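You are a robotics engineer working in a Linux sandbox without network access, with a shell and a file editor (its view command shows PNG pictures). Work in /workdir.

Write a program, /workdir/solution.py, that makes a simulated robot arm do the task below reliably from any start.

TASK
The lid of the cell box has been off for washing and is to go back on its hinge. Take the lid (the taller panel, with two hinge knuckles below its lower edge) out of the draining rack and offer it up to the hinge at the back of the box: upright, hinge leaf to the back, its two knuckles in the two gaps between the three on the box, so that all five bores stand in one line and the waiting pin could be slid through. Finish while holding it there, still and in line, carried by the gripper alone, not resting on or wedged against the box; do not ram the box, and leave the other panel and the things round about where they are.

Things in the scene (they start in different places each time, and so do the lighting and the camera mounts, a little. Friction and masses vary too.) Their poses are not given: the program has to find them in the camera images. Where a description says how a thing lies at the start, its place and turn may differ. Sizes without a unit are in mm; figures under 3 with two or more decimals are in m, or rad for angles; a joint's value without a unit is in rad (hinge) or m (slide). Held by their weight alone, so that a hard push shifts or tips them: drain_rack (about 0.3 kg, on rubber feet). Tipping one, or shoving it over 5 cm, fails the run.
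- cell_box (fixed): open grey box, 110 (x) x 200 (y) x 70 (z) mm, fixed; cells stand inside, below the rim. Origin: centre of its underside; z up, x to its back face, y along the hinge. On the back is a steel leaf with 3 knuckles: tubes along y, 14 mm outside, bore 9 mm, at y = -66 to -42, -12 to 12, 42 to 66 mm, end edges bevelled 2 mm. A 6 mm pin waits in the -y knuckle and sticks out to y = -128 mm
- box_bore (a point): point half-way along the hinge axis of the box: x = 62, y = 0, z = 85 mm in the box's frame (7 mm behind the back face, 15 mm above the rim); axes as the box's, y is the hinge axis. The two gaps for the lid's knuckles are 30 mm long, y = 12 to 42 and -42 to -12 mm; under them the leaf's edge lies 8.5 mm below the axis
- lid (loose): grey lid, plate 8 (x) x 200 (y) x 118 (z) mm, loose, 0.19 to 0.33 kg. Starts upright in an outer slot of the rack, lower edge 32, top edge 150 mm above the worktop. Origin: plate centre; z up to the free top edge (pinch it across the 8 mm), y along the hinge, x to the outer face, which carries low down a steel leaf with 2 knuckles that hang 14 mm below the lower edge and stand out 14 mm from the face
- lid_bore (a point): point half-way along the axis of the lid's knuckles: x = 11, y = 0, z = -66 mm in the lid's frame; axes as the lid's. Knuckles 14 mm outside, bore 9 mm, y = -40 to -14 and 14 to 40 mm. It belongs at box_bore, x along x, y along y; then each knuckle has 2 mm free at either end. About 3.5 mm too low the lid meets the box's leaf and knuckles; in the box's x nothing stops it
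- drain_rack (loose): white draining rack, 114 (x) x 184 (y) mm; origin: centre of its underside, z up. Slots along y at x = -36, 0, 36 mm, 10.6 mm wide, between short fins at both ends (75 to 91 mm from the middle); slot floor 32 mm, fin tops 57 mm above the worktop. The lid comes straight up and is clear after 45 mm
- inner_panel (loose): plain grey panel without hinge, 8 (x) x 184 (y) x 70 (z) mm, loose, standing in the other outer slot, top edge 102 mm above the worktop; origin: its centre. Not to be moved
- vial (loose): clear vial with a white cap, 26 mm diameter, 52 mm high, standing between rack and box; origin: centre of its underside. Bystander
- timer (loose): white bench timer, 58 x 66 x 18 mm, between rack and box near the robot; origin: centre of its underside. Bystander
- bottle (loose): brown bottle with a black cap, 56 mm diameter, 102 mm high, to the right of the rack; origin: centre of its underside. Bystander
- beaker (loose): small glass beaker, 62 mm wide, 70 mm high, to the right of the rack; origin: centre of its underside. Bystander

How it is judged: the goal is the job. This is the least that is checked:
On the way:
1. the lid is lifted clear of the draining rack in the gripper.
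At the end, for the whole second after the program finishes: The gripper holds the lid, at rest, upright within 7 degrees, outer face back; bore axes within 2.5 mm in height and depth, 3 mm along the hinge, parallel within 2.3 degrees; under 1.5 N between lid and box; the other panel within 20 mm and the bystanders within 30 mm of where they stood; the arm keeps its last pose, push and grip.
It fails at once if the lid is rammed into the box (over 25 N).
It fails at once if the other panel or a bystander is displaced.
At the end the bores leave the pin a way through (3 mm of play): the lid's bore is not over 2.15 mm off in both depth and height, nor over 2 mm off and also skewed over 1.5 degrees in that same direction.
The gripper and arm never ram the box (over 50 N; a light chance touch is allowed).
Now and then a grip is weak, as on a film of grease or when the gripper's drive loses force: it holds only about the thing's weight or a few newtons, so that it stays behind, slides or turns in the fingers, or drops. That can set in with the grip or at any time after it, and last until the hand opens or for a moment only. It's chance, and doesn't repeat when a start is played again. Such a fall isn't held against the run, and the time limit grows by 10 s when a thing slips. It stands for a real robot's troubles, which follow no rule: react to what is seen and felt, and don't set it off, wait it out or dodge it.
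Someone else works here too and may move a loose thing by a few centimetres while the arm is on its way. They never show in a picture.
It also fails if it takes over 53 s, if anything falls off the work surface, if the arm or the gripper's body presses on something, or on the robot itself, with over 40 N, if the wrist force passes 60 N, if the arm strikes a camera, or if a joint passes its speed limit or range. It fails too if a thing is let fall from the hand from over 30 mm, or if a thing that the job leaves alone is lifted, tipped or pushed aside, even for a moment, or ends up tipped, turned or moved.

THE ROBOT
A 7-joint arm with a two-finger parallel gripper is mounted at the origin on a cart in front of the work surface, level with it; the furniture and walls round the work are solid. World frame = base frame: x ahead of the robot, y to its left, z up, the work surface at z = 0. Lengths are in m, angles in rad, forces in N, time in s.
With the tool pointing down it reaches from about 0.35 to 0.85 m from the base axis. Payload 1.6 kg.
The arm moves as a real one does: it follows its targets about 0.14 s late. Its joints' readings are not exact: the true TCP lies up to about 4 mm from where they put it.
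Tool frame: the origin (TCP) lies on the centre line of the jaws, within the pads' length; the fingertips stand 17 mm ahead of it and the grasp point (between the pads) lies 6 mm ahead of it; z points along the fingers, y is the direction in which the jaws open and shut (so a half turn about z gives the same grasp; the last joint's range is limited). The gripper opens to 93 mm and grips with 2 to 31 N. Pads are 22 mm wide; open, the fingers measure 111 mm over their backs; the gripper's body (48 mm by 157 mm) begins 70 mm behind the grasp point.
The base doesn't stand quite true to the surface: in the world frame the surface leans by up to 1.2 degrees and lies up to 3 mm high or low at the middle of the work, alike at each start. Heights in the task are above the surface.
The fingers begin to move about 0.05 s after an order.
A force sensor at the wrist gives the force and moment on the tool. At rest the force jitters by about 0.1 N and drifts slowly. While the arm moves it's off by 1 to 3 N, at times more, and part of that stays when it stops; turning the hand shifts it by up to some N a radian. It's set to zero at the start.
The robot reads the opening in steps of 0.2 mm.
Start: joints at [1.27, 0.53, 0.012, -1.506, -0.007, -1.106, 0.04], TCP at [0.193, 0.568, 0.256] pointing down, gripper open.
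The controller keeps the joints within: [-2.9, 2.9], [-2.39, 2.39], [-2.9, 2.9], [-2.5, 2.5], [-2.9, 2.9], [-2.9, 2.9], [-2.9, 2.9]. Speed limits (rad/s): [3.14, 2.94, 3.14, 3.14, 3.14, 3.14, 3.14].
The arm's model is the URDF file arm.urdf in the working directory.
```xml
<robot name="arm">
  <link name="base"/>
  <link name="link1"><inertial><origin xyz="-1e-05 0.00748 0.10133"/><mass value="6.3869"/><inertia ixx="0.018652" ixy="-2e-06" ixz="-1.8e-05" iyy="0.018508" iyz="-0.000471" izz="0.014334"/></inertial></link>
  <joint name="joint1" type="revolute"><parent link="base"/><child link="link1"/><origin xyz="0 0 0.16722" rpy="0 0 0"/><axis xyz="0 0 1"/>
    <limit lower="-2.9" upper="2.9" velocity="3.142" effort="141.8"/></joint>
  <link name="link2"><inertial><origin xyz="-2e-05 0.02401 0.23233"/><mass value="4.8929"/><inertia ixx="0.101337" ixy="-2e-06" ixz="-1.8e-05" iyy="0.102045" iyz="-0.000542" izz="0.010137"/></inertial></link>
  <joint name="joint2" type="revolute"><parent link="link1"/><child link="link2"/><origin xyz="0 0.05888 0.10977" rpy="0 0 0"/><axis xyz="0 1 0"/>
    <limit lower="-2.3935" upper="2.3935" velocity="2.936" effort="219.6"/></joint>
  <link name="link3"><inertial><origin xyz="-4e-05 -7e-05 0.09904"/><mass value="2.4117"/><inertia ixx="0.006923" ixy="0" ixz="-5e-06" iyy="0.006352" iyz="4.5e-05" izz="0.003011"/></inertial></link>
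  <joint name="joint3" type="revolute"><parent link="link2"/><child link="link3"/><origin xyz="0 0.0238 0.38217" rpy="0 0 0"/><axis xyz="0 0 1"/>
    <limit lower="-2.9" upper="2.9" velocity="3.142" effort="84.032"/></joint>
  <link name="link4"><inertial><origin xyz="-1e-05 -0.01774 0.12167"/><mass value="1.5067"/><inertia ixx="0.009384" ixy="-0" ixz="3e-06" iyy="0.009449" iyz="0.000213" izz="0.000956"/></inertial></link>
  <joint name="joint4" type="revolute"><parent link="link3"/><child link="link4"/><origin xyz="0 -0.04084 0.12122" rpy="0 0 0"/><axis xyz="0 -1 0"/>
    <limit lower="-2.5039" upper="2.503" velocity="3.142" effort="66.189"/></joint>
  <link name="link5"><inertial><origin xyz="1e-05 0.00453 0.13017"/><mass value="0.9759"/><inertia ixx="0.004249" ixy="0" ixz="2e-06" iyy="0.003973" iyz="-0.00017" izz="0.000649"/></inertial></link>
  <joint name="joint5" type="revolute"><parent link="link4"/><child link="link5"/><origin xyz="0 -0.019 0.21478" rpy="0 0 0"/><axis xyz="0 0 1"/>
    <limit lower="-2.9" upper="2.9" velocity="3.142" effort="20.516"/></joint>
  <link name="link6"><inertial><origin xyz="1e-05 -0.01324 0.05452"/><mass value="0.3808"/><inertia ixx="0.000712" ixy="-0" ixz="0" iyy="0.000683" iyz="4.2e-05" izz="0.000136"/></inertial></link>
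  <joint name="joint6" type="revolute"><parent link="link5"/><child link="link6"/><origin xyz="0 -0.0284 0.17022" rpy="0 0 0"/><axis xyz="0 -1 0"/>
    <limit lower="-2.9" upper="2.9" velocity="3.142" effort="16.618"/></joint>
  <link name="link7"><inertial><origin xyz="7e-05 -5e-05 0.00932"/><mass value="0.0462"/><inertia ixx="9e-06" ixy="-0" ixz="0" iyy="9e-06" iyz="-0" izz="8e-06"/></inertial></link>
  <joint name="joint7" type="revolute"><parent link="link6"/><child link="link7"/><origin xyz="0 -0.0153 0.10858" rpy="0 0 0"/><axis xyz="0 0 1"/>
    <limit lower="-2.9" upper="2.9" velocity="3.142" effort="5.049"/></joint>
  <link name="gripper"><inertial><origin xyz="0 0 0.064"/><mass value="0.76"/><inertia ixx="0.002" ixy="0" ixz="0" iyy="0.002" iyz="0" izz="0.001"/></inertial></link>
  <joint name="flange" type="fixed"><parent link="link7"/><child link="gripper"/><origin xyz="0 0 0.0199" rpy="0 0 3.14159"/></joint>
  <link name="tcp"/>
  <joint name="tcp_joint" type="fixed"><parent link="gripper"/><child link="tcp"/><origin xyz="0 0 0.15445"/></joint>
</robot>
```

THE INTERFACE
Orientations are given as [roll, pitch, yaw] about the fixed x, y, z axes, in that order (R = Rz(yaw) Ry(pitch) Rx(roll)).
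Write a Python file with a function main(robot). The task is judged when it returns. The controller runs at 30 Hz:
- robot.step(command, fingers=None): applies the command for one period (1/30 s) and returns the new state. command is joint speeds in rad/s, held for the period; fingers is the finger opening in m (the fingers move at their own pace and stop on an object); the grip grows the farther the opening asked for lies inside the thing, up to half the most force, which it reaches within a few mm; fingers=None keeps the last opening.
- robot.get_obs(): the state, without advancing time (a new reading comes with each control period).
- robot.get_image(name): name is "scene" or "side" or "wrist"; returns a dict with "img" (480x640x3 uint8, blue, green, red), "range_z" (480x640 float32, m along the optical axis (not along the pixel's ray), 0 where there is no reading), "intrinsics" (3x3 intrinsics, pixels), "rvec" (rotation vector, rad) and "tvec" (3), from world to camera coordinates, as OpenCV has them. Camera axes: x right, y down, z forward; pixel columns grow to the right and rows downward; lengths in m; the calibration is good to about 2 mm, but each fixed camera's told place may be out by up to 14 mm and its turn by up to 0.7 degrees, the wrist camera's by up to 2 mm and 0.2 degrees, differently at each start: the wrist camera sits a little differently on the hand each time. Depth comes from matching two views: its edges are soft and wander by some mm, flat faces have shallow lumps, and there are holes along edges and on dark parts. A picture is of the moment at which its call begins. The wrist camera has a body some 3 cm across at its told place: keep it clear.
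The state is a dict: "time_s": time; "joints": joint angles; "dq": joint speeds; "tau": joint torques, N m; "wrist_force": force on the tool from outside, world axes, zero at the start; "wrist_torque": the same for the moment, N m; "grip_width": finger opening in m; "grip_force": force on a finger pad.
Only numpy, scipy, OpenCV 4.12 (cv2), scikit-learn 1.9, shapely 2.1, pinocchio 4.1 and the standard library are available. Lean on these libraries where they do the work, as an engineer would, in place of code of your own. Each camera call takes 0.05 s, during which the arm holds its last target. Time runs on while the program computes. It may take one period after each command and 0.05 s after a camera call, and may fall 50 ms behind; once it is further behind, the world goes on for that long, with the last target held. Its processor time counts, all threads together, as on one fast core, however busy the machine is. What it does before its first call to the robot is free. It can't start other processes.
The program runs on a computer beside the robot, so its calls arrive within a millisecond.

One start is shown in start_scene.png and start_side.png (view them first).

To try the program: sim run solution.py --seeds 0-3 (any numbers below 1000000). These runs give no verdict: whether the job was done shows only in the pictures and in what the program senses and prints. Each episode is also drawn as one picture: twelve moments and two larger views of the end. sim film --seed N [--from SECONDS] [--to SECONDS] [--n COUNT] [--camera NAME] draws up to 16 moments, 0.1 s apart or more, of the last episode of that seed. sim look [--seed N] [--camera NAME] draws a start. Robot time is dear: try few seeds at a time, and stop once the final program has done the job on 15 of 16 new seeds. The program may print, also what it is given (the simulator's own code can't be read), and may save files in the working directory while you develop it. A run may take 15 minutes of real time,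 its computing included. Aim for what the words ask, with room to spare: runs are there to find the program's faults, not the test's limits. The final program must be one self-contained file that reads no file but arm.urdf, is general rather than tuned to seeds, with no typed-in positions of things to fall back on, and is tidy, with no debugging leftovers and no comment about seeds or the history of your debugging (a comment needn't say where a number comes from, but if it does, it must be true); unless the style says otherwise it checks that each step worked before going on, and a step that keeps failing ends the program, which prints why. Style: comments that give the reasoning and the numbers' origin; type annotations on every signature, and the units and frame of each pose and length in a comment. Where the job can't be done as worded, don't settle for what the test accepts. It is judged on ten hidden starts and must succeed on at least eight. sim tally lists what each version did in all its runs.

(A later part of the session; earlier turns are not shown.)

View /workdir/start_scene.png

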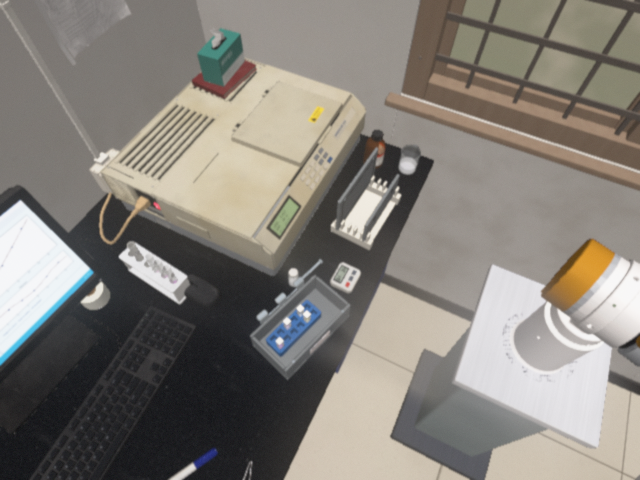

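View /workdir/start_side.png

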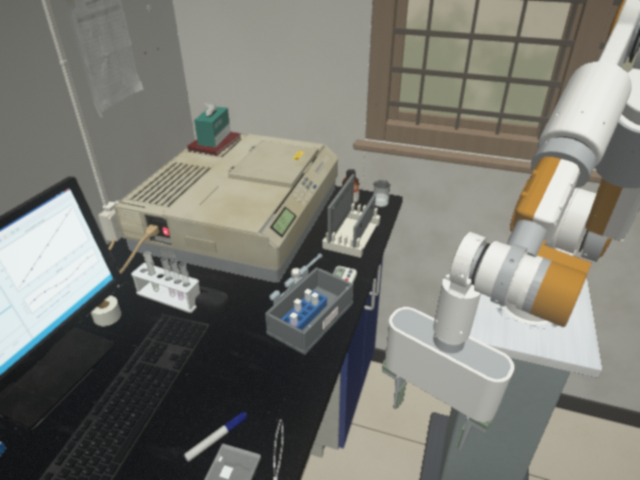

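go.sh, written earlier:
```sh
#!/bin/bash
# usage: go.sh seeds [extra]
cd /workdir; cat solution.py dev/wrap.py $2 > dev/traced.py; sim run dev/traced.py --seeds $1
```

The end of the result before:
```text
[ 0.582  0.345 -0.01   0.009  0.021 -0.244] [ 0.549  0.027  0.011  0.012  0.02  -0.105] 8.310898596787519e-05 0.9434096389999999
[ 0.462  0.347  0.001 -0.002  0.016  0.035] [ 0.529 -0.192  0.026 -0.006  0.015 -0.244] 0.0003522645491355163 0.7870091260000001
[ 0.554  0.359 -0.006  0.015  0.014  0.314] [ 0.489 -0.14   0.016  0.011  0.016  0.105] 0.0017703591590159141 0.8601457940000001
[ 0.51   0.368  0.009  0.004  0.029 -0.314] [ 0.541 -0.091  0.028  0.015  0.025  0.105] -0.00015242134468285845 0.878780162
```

```bash
cd /workdir; dev/go.sh 0-2
```

```text
seed 0: ran (16.07 s, 0.72 s of it while the program computed)
  peaks (forces smoothed over 0.04 s; joint_speed as a share of its limit): {'wrist_N': 4.42, 'joint_speed': 0.46}
  printed:
    2.32 find_hinge [581.09 351.9   88.27   0.16   1.03 -16.12] shift -0.20 F[-0.19  0.3  -0.15] g0.0
    4.67 find_racked_lid False [556.66 -88.69  27.56   0.25   0.85   8.24] F[-0.71 -0.17 -0.19] g0.0
    5.41 find_racked_lid True [557.07 -88.66  27.57   0.28   0.85   8.31] F[-0.81  0.23 -0.17] g0.0
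    8.24 close_on_lid True [556.7  -88.92  27.68   0.19   0.85   8.17] F[-0.83  0.11  1.13] g15.5
    8.94 lift_holds True F[-0.78 -0.11 -2.97] g15.5
    11.69 carry None F[-0.31 -0.07 -2.47] g15.5
    11.79 sight off [ 0.43 -1.15 32.95  0.11  0.08  0.06] slip False hand [-0.55 -0.66 -0.89  0.06  0.22  0.13] hinge [581.15 351.79  88.23   0.16   1.03 -16.13] F[ 0.08  0.07 -3.09] g15.5
    12.54 sight off [-0.48  0.15 14.08 -0.09  0.07  0.07] slip False hand [-0.56 -0.66 -0.79  0.05  0.23  0.16] hinge [581.14 351.72  88.16   0.16   1.03 -16.12] F[-0.05  0.15 -2.72] g15.5
    13.53 sight off [-0.    0.59  0.3  -0.02  0.03 -0.  ] slip False hand [-0.55 -0.59 -1.   -0.01  0.3   0.13] hinge [581.13 351.65  88.22   0.17   1.03 -16.12] F[-0.18 -0.09 -2.59] g15.5
    14.14 sight off [ 0.19 -0.19  0.38 -0.18  0.   -0.06] slip False hand [-0.56 -0.58 -0.77 -0.19  0.3   0.13] hinge [581.11 351.64  88.21   0.17   1.03 -16.1 ] F[-0.16  0.19 -2.96] g15.5
    14.46 sight off [ 0.22 -0.21  0.19 -0.04 -0.   -0.06] slip False hand [-0.55 -0.59 -0.91 -0.05  0.3   0.13] hinge [581.11 351.64  88.25   0.17   1.03 -16.09] F[-0.17  0.11 -2.71] g15.5
    holding the lid in line; off by [ 0.22 -0.21  0.19] mm and [-0.04 -0.   -0.06] degrees in the hinge frame
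    tag 46907
seed 1: ran (14.9 s, 0.55 s of it while the program computed)
  peaks (forces smoothed over 0.04 s; joint_speed as a share of its limit): {'wrist_N': 4.45, 'joint_speed': 0.55}
  printed:
    2.29 find_hinge [605.31 375.72  87.89   0.59   0.65  15.98] shift 1.79 F[0.71 0.74 0.08] g0.0
    4.84 find_racked_lid True [ 485.69 -138.15   28.65    0.12    0.75    5.33] F[ 0.43  0.43 -0.08] g0.0
    7.48 close_on_lid True [ 484.93 -138.32   28.74    0.07    0.75    5.42] F[0.34 0.76 0.47] g15.5
    8.18 lift_holds True F[ 0.58  0.41 -2.99] g15.5
    11.13 carry None F[ 0.35  0.66 -2.71] g15.5
    11.23 sight off [ 0.55 -1.43 32.89 -0.13  0.09  0.02] slip False hand [-0.51 -1.   -0.84 -0.13  0.26  0.06] hinge [605.25 375.79  87.93   0.59   0.65  15.98] F[ 0.32  0.4  -2.8 ] g15.5
    11.98 sight off [-0.16  0.2  14.19 -0.02  0.08  0.06] slip False hand [-0.52 -1.   -0.73 -0.11  0.27  0.09] hinge [605.21 375.74  87.8    0.59   0.65  15.98] F[ 0.57  0.27 -2.97] g15.5
    12.97 sight off [ 0.34  0.33  0.44  0.13 -0.13 -0.03] slip False hand [-0.53 -0.9  -0.8  -0.01  0.19  0.05] hinge [605.12 375.64  87.87   0.59   0.65  15.97] F[ 0.35  0.63 -2.83] g15.5
    13.28 sight off [ 0.38  0.34  0.24  0.33 -0.14 -0.02] slip False hand [-0.52 -0.89 -0.93  0.2   0.18  0.06] hinge [605.12 375.64  87.93   0.59   0.65  15.96] F[ 0.38  0.63 -2.74] g15.5
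    holding the lid in line; off by [0.38 0.34 0.24] mm and [ 0.33 -0.14 -0.02] degrees in the hinge frame
    tag 51543
seed 2: ran (15.75 s, 0.6 s of it while the program computed)
  peaks (forces smoothed over 0.04 s; joint_speed as a share of its limit): {'wrist_N': 4.55, 'joint_speed': 0.34}
  printed:
    2.33 find_hinge [647.07 316.03  86.52   0.3    0.74 -13.61] shift 0.07 F[-0.15 -0.14 -0.  ] g0.0
    4.47 find_racked_lid False [555.35  12.38  27.35   0.2    0.71  -7.52] F[0.06 0.3  0.17] g0.0
    5.24 find_racked_lid True [555.47  11.76  27.43   0.17   0.71  -7.57] F[-0.01  0.03 -0.24] g0.0
    8.05 close_on_lid True [554.67  11.73  27.35   0.12   0.71  -7.62] F[ 0.05 -0.21  0.41] g15.5
    8.75 lift_holds True F[ 0.02 -0.06 -3.33] g15.5
    11.37 carry None F[ 0.05 -0.23 -2.79] g15.5
    11.47 sight off [ 0.92 -1.11 33.18  0.3  -0.08  0.07] slip False hand [-0.38 -1.16 -1.05  0.15  0.09  0.05] hinge [647.15 316.07  86.31   0.3    0.74 -13.62] F[-0.11 -0.13 -3.07] g15.5
    12.22 sight off [-0.31  0.01 13.62 -0.3   0.09  0.03] slip False hand [-0.38 -1.15 -0.96 -0.06  0.11  0.05] hinge [647.04 315.97  86.48   0.3    0.74 -13.62] F[ 0.27 -0.14 -2.78] g15.5
    13.20 sight off [ 0.34  0.44  0.59  0.09 -0.02  0.03] slip False hand [-0.38 -1.06 -0.99 -0.01  0.15  0.08] hinge [646.95 315.9   86.54   0.3    0.74 -13.62] F[ 0.04  0.08 -2.98] g15.5
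    13.82 sight off [ 0.07 -0.07  0.38  0.11 -0.05  0.  ] slip False hand [-0.38 -1.05 -0.91  0.07  0.09  0.11] hinge [646.94 315.85  86.42   0.3    0.74 -13.63] F[ 0.15 -0.13 -2.77] g15.5
    14.13 sight off [ 0.17 -0.16  0.31  0.12 -0.03 -0.02] slip False hand [-0.39 -1.05 -0.91  0.09  0.12  0.09] hinge [646.91 315.85  86.5    0.29   0.74 -13.63] F[ 0.14 -0.1  -3.04] g15.5
    holding the lid in line; off by [ 0.17 -0.16  0.31] mm and [ 0.12 -0.03 -0.02] degrees in the hinge frame
    tag 47504
seed 0 drawn, picture: /workdir/pics/film_10_0.png
seed 1 drawn, picture: /workdir/pics/film_10_1.png
seed 2 drawn, picture: /workdir/pics/film_10_2.png
3 run
```

View /workdir/pics/film_10_1.png

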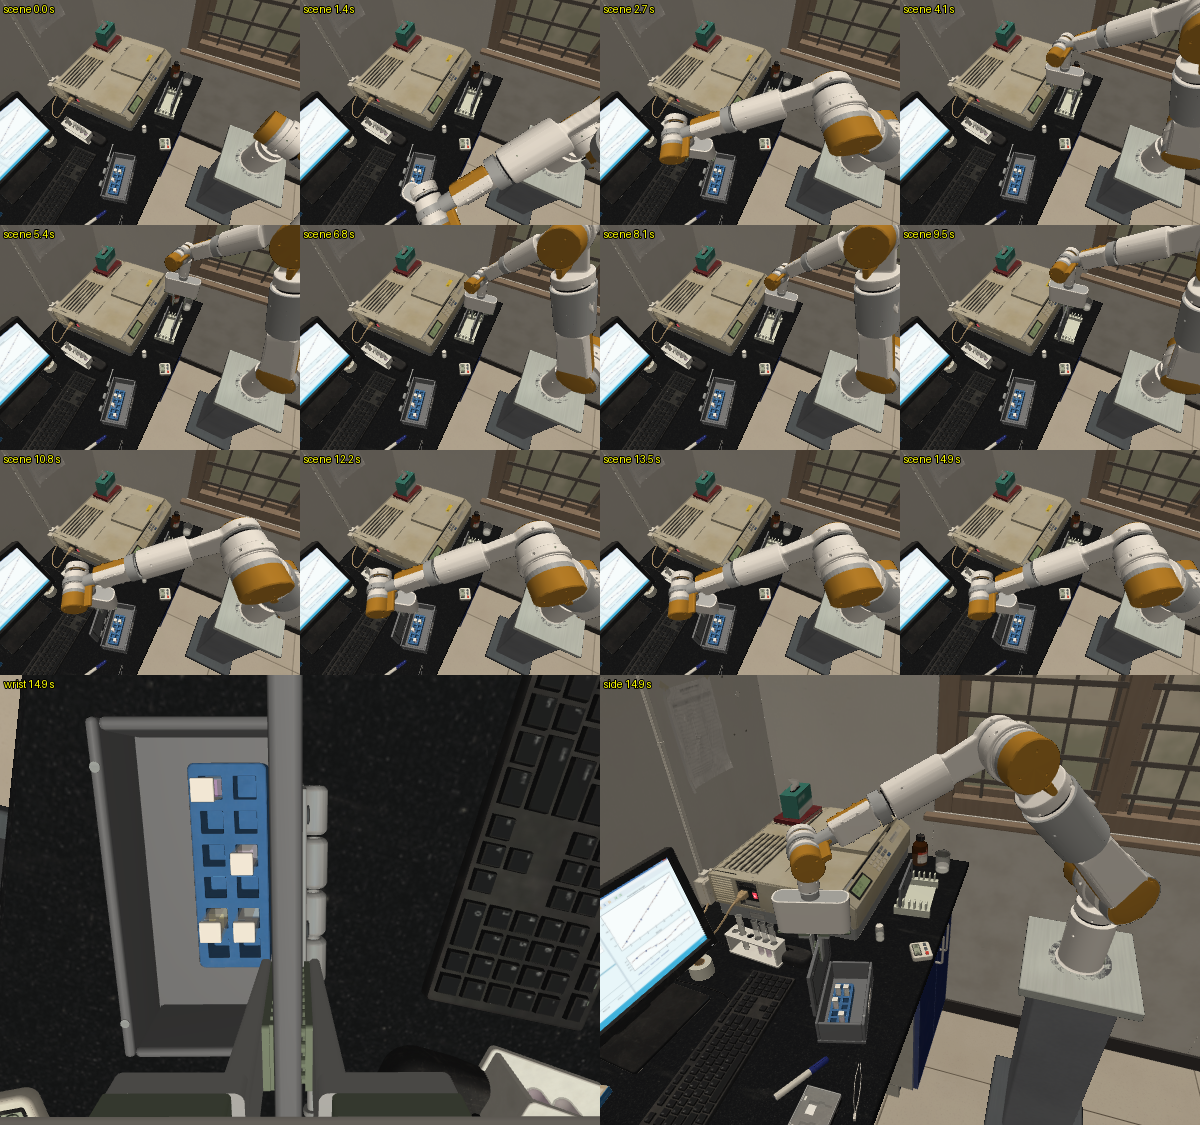

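```bash
cd /workdir; cat > dev/probe.py <<'E'
def _AFTER(r):
    j=_J[0];a=j.arm
    for name,d in(('down',(0,0,-1)),('+y',(0,1,0)),('-y',(0,-1,0))):
        f0=a.wait(.3);T0=a.tool_at(a.target);v=j.hinge[:3,:3]@d;out=[]
        for i in range(1,120):
            T=T0.copy();T[:3,3]+=v*i*.00007;a.step(a.solve(T))
            f=-(a.state['wrist_force']-f0)@v;s=coordinates(inverse(j.hinge)@a.tool()@j.in_hand)[:3]@d*1000;out.append((s,f))
            if f>2.5:break
        print(name,' '.join(f"{s:.2f}:{f:.1f}" for s,f in out[-16::2]));a.move(T0)
    j.regrip();j.offer_up()
E
dev/go.sh 3-5 dev/probe.py
```

```text
seed 3: ran (36.57 s, 0.65 s of it while the program computed)
  peaks (forces smoothed over 0.04 s; joint_speed as a share of its limit): {'wrist_N': 4.67, 'joint_speed': 0.44}
  printed:
    2.21 find_hinge [523.73 352.29  90.42   0.48   0.85   3.26] shift 0.34 F[-0.24  0.09 -0.24] g0.0
    4.84 find_racked_lid True [ 527.47 -192.44   29.     -0.11    0.95  -14.46] F[-0.19  0.3  -0.3 ] g0.0
    7.68 close_on_lid True [ 526.88 -192.35   28.63   -0.14    0.95  -14.38] F[-0.32  0.22  1.01] g15.5
    8.38 lift_holds True F[-0.32 -0.27 -3.15] g15.5
    11.23 carry None F[-0.38 -0.23 -3.08] g15.5
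    11.33 sight off [ 0.15 -1.87 32.49  0.    0.04 -0.  ] slip False hand [-0.5  -1.21 -0.95  0.03  0.16  0.07] hinge [523.73 352.36  90.48   0.49   0.85   3.27] F[-0.24  0.03 -3.4 ] g15.5
    12.08 sight off [ 0.11  0.27 14.62 -0.07  0.05  0.05] slip False hand [-0.5  -1.23 -0.98 -0.01  0.19  0.11] hinge [523.74 352.28  90.36   0.49   0.85   3.27] F[-0.28  0.1  -3.31] g15.5
    13.10 sight off [ 0.22  0.42  0.58  0.04 -0.07  0.04] slip False hand [-0.51 -1.18 -0.85  0.01  0.17  0.13] hinge [523.71 352.17  90.4    0.5    0.85   3.28] F[-0.32  0.02 -3.23] g15.5
    13.72 sight off [ 0.12  0.27  0.56 -0.02 -0.05 -0.03] slip False hand [-0.51 -1.18 -0.78 -0.05  0.17  0.11] hinge [523.72 352.07  90.33   0.49   0.85   3.29] F[-0.31 -0.01 -3.44] g15.5
    14.33 sight off [-0.18 -0.42 -0.5  -0.01  0.04 -0.05] slip False hand [-0.51 -1.16 -0.86 -0.03  0.15  0.09] hinge [523.71 352.13  90.41   0.49   0.85   3.29] F[-0.41  0.41 -3.03] g15.5
    14.95 sight off [-0.19 -0.42 -0.54  0.14  0.04 -0.03] slip False hand [-0.51 -1.16 -0.96  0.11  0.15  0.1 ] hinge [523.72 352.13  90.34   0.49   0.85   3.3 ] F[-0.19  0.21 -3.25] g15.5
    15.57 sight off [ 0.26  0.52  0.6   0.08 -0.01  0.12] slip False hand [-0.5  -1.13 -0.9   0.16  0.19  0.18] hinge [523.72 352.15  90.34   0.48   0.85   3.3 ] F[-0.16 -0.02 -3.24] g15.5
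    16.18 sight off [ 0.42  0.17  0.58 -0.08 -0.02 -0.07] slip False hand [-0.51 -1.19 -0.91  0.07  0.23  0.1 ] hinge [523.71 352.2   90.34   0.49   0.85   3.3 ] F[-0.01 -0.3  -3.28] g15.5
    16.80 sight off [-0.56  0.   -0.74 -0.17 -0.02  0.01] slip False hand [-0.51 -1.2  -0.9  -0.06  0.16  0.06] hinge [523.7  352.14  90.42   0.48   0.85   3.29] F[-0.1   0.09 -3.61] g15.5
    17.42 sight off [-0.29 -0.38 -0.38  0.06  0.04 -0.01] slip False hand [-0.51 -1.16 -0.91  0.01  0.15  0.08] hinge [523.72 352.14  90.33   0.49   0.85   3.29] F[-0.12  0.03 -3.22] g15.5
    17.73 sight off [ 0.03 -0.14  0.1   0.04  0.    0.02] slip False hand [-0.51 -1.18 -0.85 -0.04  0.15  0.11] hinge [523.73 352.12  90.35   0.48   0.85   3.29] F[-0.21  0.16 -3.43] g15.5
    holding the lid in line; off by [ 0.03 -0.14  0.1 ] mm and [0.04 0.   0.02] degrees in the hinge frame
    down 3.04:0.1 3.18:0.3 3.32:-0.0 3.46:0.0 3.60:0.0 3.73:0.6 3.76:1.3 3.79:2.2
    +y 2.24:0.5 2.28:0.8 2.32:0.8 2.37:1.1 2.42:1.2 2.47:1.8 2.53:1.8 2.59:2.3
    -y 2.17:0.5 2.22:0.5 2.28:0.9 2.33:1.1 2.39:1.3 2.45:1.7 2.52:2.0 2.59:2.1
    the lid slips in the fingers; resting it on the hinge to grip it again
    29.08 regrip None F[ 0.03  0.02 -3.32] g15.5
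    29.18 sight off [-0.8   0.43 13.64  0.    0.14  0.09] slip True hand [-0.33  0.71 -0.93  0.04  0.08  0.09] hinge [523.73 352.25  90.45   0.49   0.85   3.29] F[-0.11  0.22 -3.38] g15.5
    the lid slips in the fingers; resting it on the hinge to grip it again
    33.00 regrip None F[-0.12 -0.02 -3.16] g15.5
    33.00 sight off [-1.13  0.68 14.79 -0.3   0.2   0.17] slip False hand [-0.39  0.31 -0.36 -0.3   0.15  0.13] hinge [523.76 352.25  90.32   0.5    0.85   3.29] F[-0.12 -0.02 -3.16] g15.5
    33.62 sight off [ 0.39 -0.01 14.93  0.2  -0.04 -0.  ] slip False hand [-0.4   0.29 -0.41 -0.07  0.13  0.13] hinge [523.75 352.22  90.38   0.5    0.85   3.31] F[-0.23  0.2  -3.34] g15.5
    34.63 sight off [-0.05 -0.05 -0.3   0.16 -0.   -0.04] slip False hand [-0.41  0.34 -0.53  0.08  0.11  0.12] hinge [523.72 352.12  90.32   0.5    0.85   3.31] F[-0.16  0.08 -3.18] g15.5
    34.95 sight off [-0.06  0.02 -0.2   0.14 -0.01 -0.03] slip False hand [-0.39  0.34 -0.49  0.06  0.1   0.12] hinge [523.73 352.1   90.26   0.49   0.85   3.31] F[ 0.07  0.38 -3.21] g15.5
    holding the lid in line; off by [-0.06  0.02 -0.2 ] mm and [ 0.14 -0.01 -0.03] degrees in the hinge frame
    tag 48534
seed 4: ran (28.3 s, 0.58 s of it while the program computed)
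  peaks (forces smoothed over 0.04 s; joint_speed as a share of its limit): {'wrist_N': 3.94, 'joint_speed': 0.46}
  printed:
    2.26 find_hinge [597.93 296.69  86.4    0.28   0.8   -0.25] shift 0.45 F[ 0.27  0.14 -0.01] g0.0
    4.61 find_racked_lid False [ 496.87 -115.03   27.3     0.05    0.81   -2.15] F[ 0.35 -0.11  0.01] g0.0
    5.33 find_racked_lid True [ 496.99 -115.17   27.22    0.09    0.81   -2.17] F[ 0.55 -0.35  0.11] g0.0
    8.13 close_on_lid True [ 496.43 -115.19   26.89    0.07    0.81   -2.15] F[ 0.5   0.19 -0.09] g15.5
    8.83 lift_holds True F[ 0.03 -0.04 -2.46] g15.5
    11.55 carry None F[ 0.28 -0.1  -2.32] g15.5
    11.65 sight off [ 0.65 -1.03 33.12 -0.01  0.03  0.13] slip False hand [-0.49 -0.6  -0.78  0.02  0.21  0.21] hinge [597.9  296.6   86.56   0.28   0.8   -0.25] F[ 0.22 -0.39 -2.47] g15.5
    12.40 sight off [-0.18 -0.17 14.05 -0.09  0.16  0.07] slip False hand [-0.48 -0.61 -0.81 -0.01  0.3   0.27] hinge [597.87 296.63  86.37   0.28   0.8   -0.25] F[ 0.32 -0.34 -2.16] g15.5
    13.38 sight off [ 0.32  0.4   0.31  0.08 -0.08  0.  ] slip False hand [-0.48 -0.62 -0.95  0.04  0.27  0.25] hinge [597.82 296.41  86.47   0.28   0.8   -0.26] F[-0.1   0.13 -2.17] g15.5
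    13.70 sight off [ 0.33  0.47  0.5   0.08 -0.08  0.01] slip False hand [-0.49 -0.56 -0.85  0.03  0.27  0.25] hinge [597.81 296.4   86.39   0.27   0.8   -0.27] F[ 0.04 -0.   -2.27] g15.5
    holding the lid in line; off by [0.33 0.47 0.5 ] mm and [ 0.08 -0.08  0.01] degrees in the hinge frame
    down 3.09:-0.2 3.23:-0.1 3.37:-0.2 3.50:0.2 3.62:0.6 3.73:0.9 3.79:1.4 3.82:2.5
    +y 2.19:0.1 2.29:0.5 2.38:0.7 2.46:0.9 2.52:1.4 2.59:1.4 2.63:1.9 2.69:2.3
    -y 2.29:0.4 2.37:0.9 2.44:0.8 2.50:1.0 2.57:1.6 2.63:1.8 2.68:2.0 2.75:2.2
    the lid slips in the fingers; resting it on the hinge to grip it again
    25.25 regrip None F[-0.13 -0.28 -2.68] g15.5
    25.35 sight off [-0.34  0.85 14.52  0.    0.11  0.32] slip False hand [-0.1   1.11 -0.4   0.01  0.08  0.32] hinge [597.81 296.57  86.54   0.28   0.8   -0.27] F[ 0.13  0.06 -2.48] g15.5
    26.37 sight off [ 0.17  0.27 -0.1   0.11 -0.01  0.  ] slip False hand [-0.12  1.07 -0.38  0.13  0.06  0.31] hinge [597.79 296.39  86.45   0.28   0.8   -0.27] F[ 0.14 -0.13 -2.4 ] g15.5
    26.68 sight off [ 0.1   0.15 -0.24  0.11 -0.    0.01] slip False hand [-0.09  1.12 -0.48  0.14  0.06  0.32] hinge [597.79 296.49  86.42   0.29   0.8   -0.27] F[ 0.23 -0.03 -2.31] g15.5
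    holding the lid in line; off by [ 0.1   0.15 -0.24] mm and [ 0.11 -0.    0.01] degrees in the hinge frame
    tag 48823
seed 5: ran (28.76 s, 0.49 s of it while the program computed)
  peaks (forces smoothed over 0.04 s; joint_speed as a share of its limit): {'wrist_N': 3.94, 'joint_speed': 0.39}
  printed:
    2.17 find_hinge [534.   341.51  87.38   0.37   0.83  -6.98] shift -0.11 F[-0.1  -0.16 -0.06] g0.0
    4.76 find_racked_lid True [ 530.65 -205.18   25.99   -0.02    0.84   -8.43] F[ 0.18 -0.01 -0.06] g0.0
    7.66 close_on_lid True [ 529.54 -205.06   26.35   -0.04    0.84   -8.44] F[ 0.07 -0.12  0.39] g15.5
    8.36 lift_holds True F[ 0.09  0.04 -2.48] g15.5
    11.28 carry None F[ 0.36  0.02 -2.51] g15.5
    11.38 sight off [ 0.57 -1.08 32.72 -0.04 -0.02  0.  ] slip False hand [-0.43 -0.56 -0.75 -0.05  0.13  0.09] hinge [534.03 341.57  87.5    0.38   0.83  -6.98] F[-0.01 -0.01 -2.59] g15.5
    12.12 sight off [ 0.02  0.07 14.25  0.    0.06  0.11] slip False hand [-0.41 -0.61 -0.83  0.02  0.16  0.17] hinge [533.98 341.45  87.37   0.38   0.83  -6.98] F[ 0.2  -0.11 -2.31] g15.5
    13.14 sight off [ 0.08  0.52  0.33  0.15  0.05 -0.06] slip False hand [-0.41 -0.52 -0.91  0.12  0.23  0.12] hinge [533.95 341.35  87.4    0.39   0.83  -6.98] F[ 0.25 -0.3  -2.29] g15.5
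    13.76 sight off [ 0.02 -0.09  0.4  -0.18 -0.02  0.01] slip False hand [-0.42 -0.58 -0.86 -0.06  0.23  0.12] hinge [533.95 341.35  87.19   0.39   0.83  -6.99] F[ 0.08 -0.3  -2.42] g15.5
    14.07 sight off [ 0.05 -0.12  0.32 -0.26 -0.02  0.  ] slip False hand [-0.41 -0.6  -0.83 -0.14  0.22  0.11] hinge [533.94 341.37  87.31   0.38   0.83  -6.99] F[ 0.08 -0.32 -2.31] g15.5
    holding the lid in line; off by [ 0.05 -0.12  0.32] mm and [-0.26 -0.02  0.  ] degrees in the hinge frame
    down 2.69:0.0 2.83:0.0 2.97:0.1 3.11:0.2 3.23:0.7 3.34:0.8 3.41:1.8 3.45:2.5
    +y 1.94:0.3 2.05:0.3 2.12:0.4 2.18:0.5 2.24:1.1 2.31:1.3 2.38:1.7 2.43:2.0
    -y 2.16:0.5 2.22:0.7 2.29:0.9 2.32:1.2 2.37:1.3 2.43:1.5 2.48:1.8 2.54:2.2
    the lid slips in the fingers; resting it on the hinge to grip it again
    25.09 regrip None F[ 0.11 -0.27 -2.63] g15.5
    25.19 sight off [-0.09  1.69 15.42 -0.07  0.04  0.18] slip False hand [-0.14  1.83  0.16 -0.08  0.05  0.2 ] hinge [533.99 341.41  87.25   0.38   0.83  -6.99] F[-0.01 -0.19 -2.37] g15.5
    25.81 sight off [-0.3   0.71 14.54  0.1   0.01  0.08] slip False hand [-0.14  1.81  0.09  0.03  0.06  0.21] hinge [533.98 341.46  87.51   0.39   0.83  -6.99] F[-0.17 -0.22 -2.45] g15.5
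    26.82 sight off [ 0.16 -0.14  0.08  0.03 -0.01 -0.04] slip False hand [-0.15  1.92  0.15  0.06  0.03  0.22] hinge [533.93 341.31  87.33   0.39   0.83  -6.98] F[-0.09 -0.26 -2.17] g15.5
    27.14 sight off [ 0.21 -0.16 -0.22  0.3  -0.02 -0.04] slip False hand [-0.14  1.9  -0.03  0.33  0.02  0.21] hinge [533.91 341.31  87.44   0.39   0.83  -6.99] F[ 0.07  0.02 -2.41] g15.5
    holding the lid in line; off by [ 0.21 -0.16 -0.22] mm and [ 0.3  -0.02 -0.04] degrees in the hinge frame
    tag 50819
seed 3 drawn, picture: /workdir/pics/film_13_3.png
seed 4 drawn, picture: /workdir/pics/film_13_4.png
seed 5 drawn, picture: /workdir/pics/film_13_5.png
3 run
```

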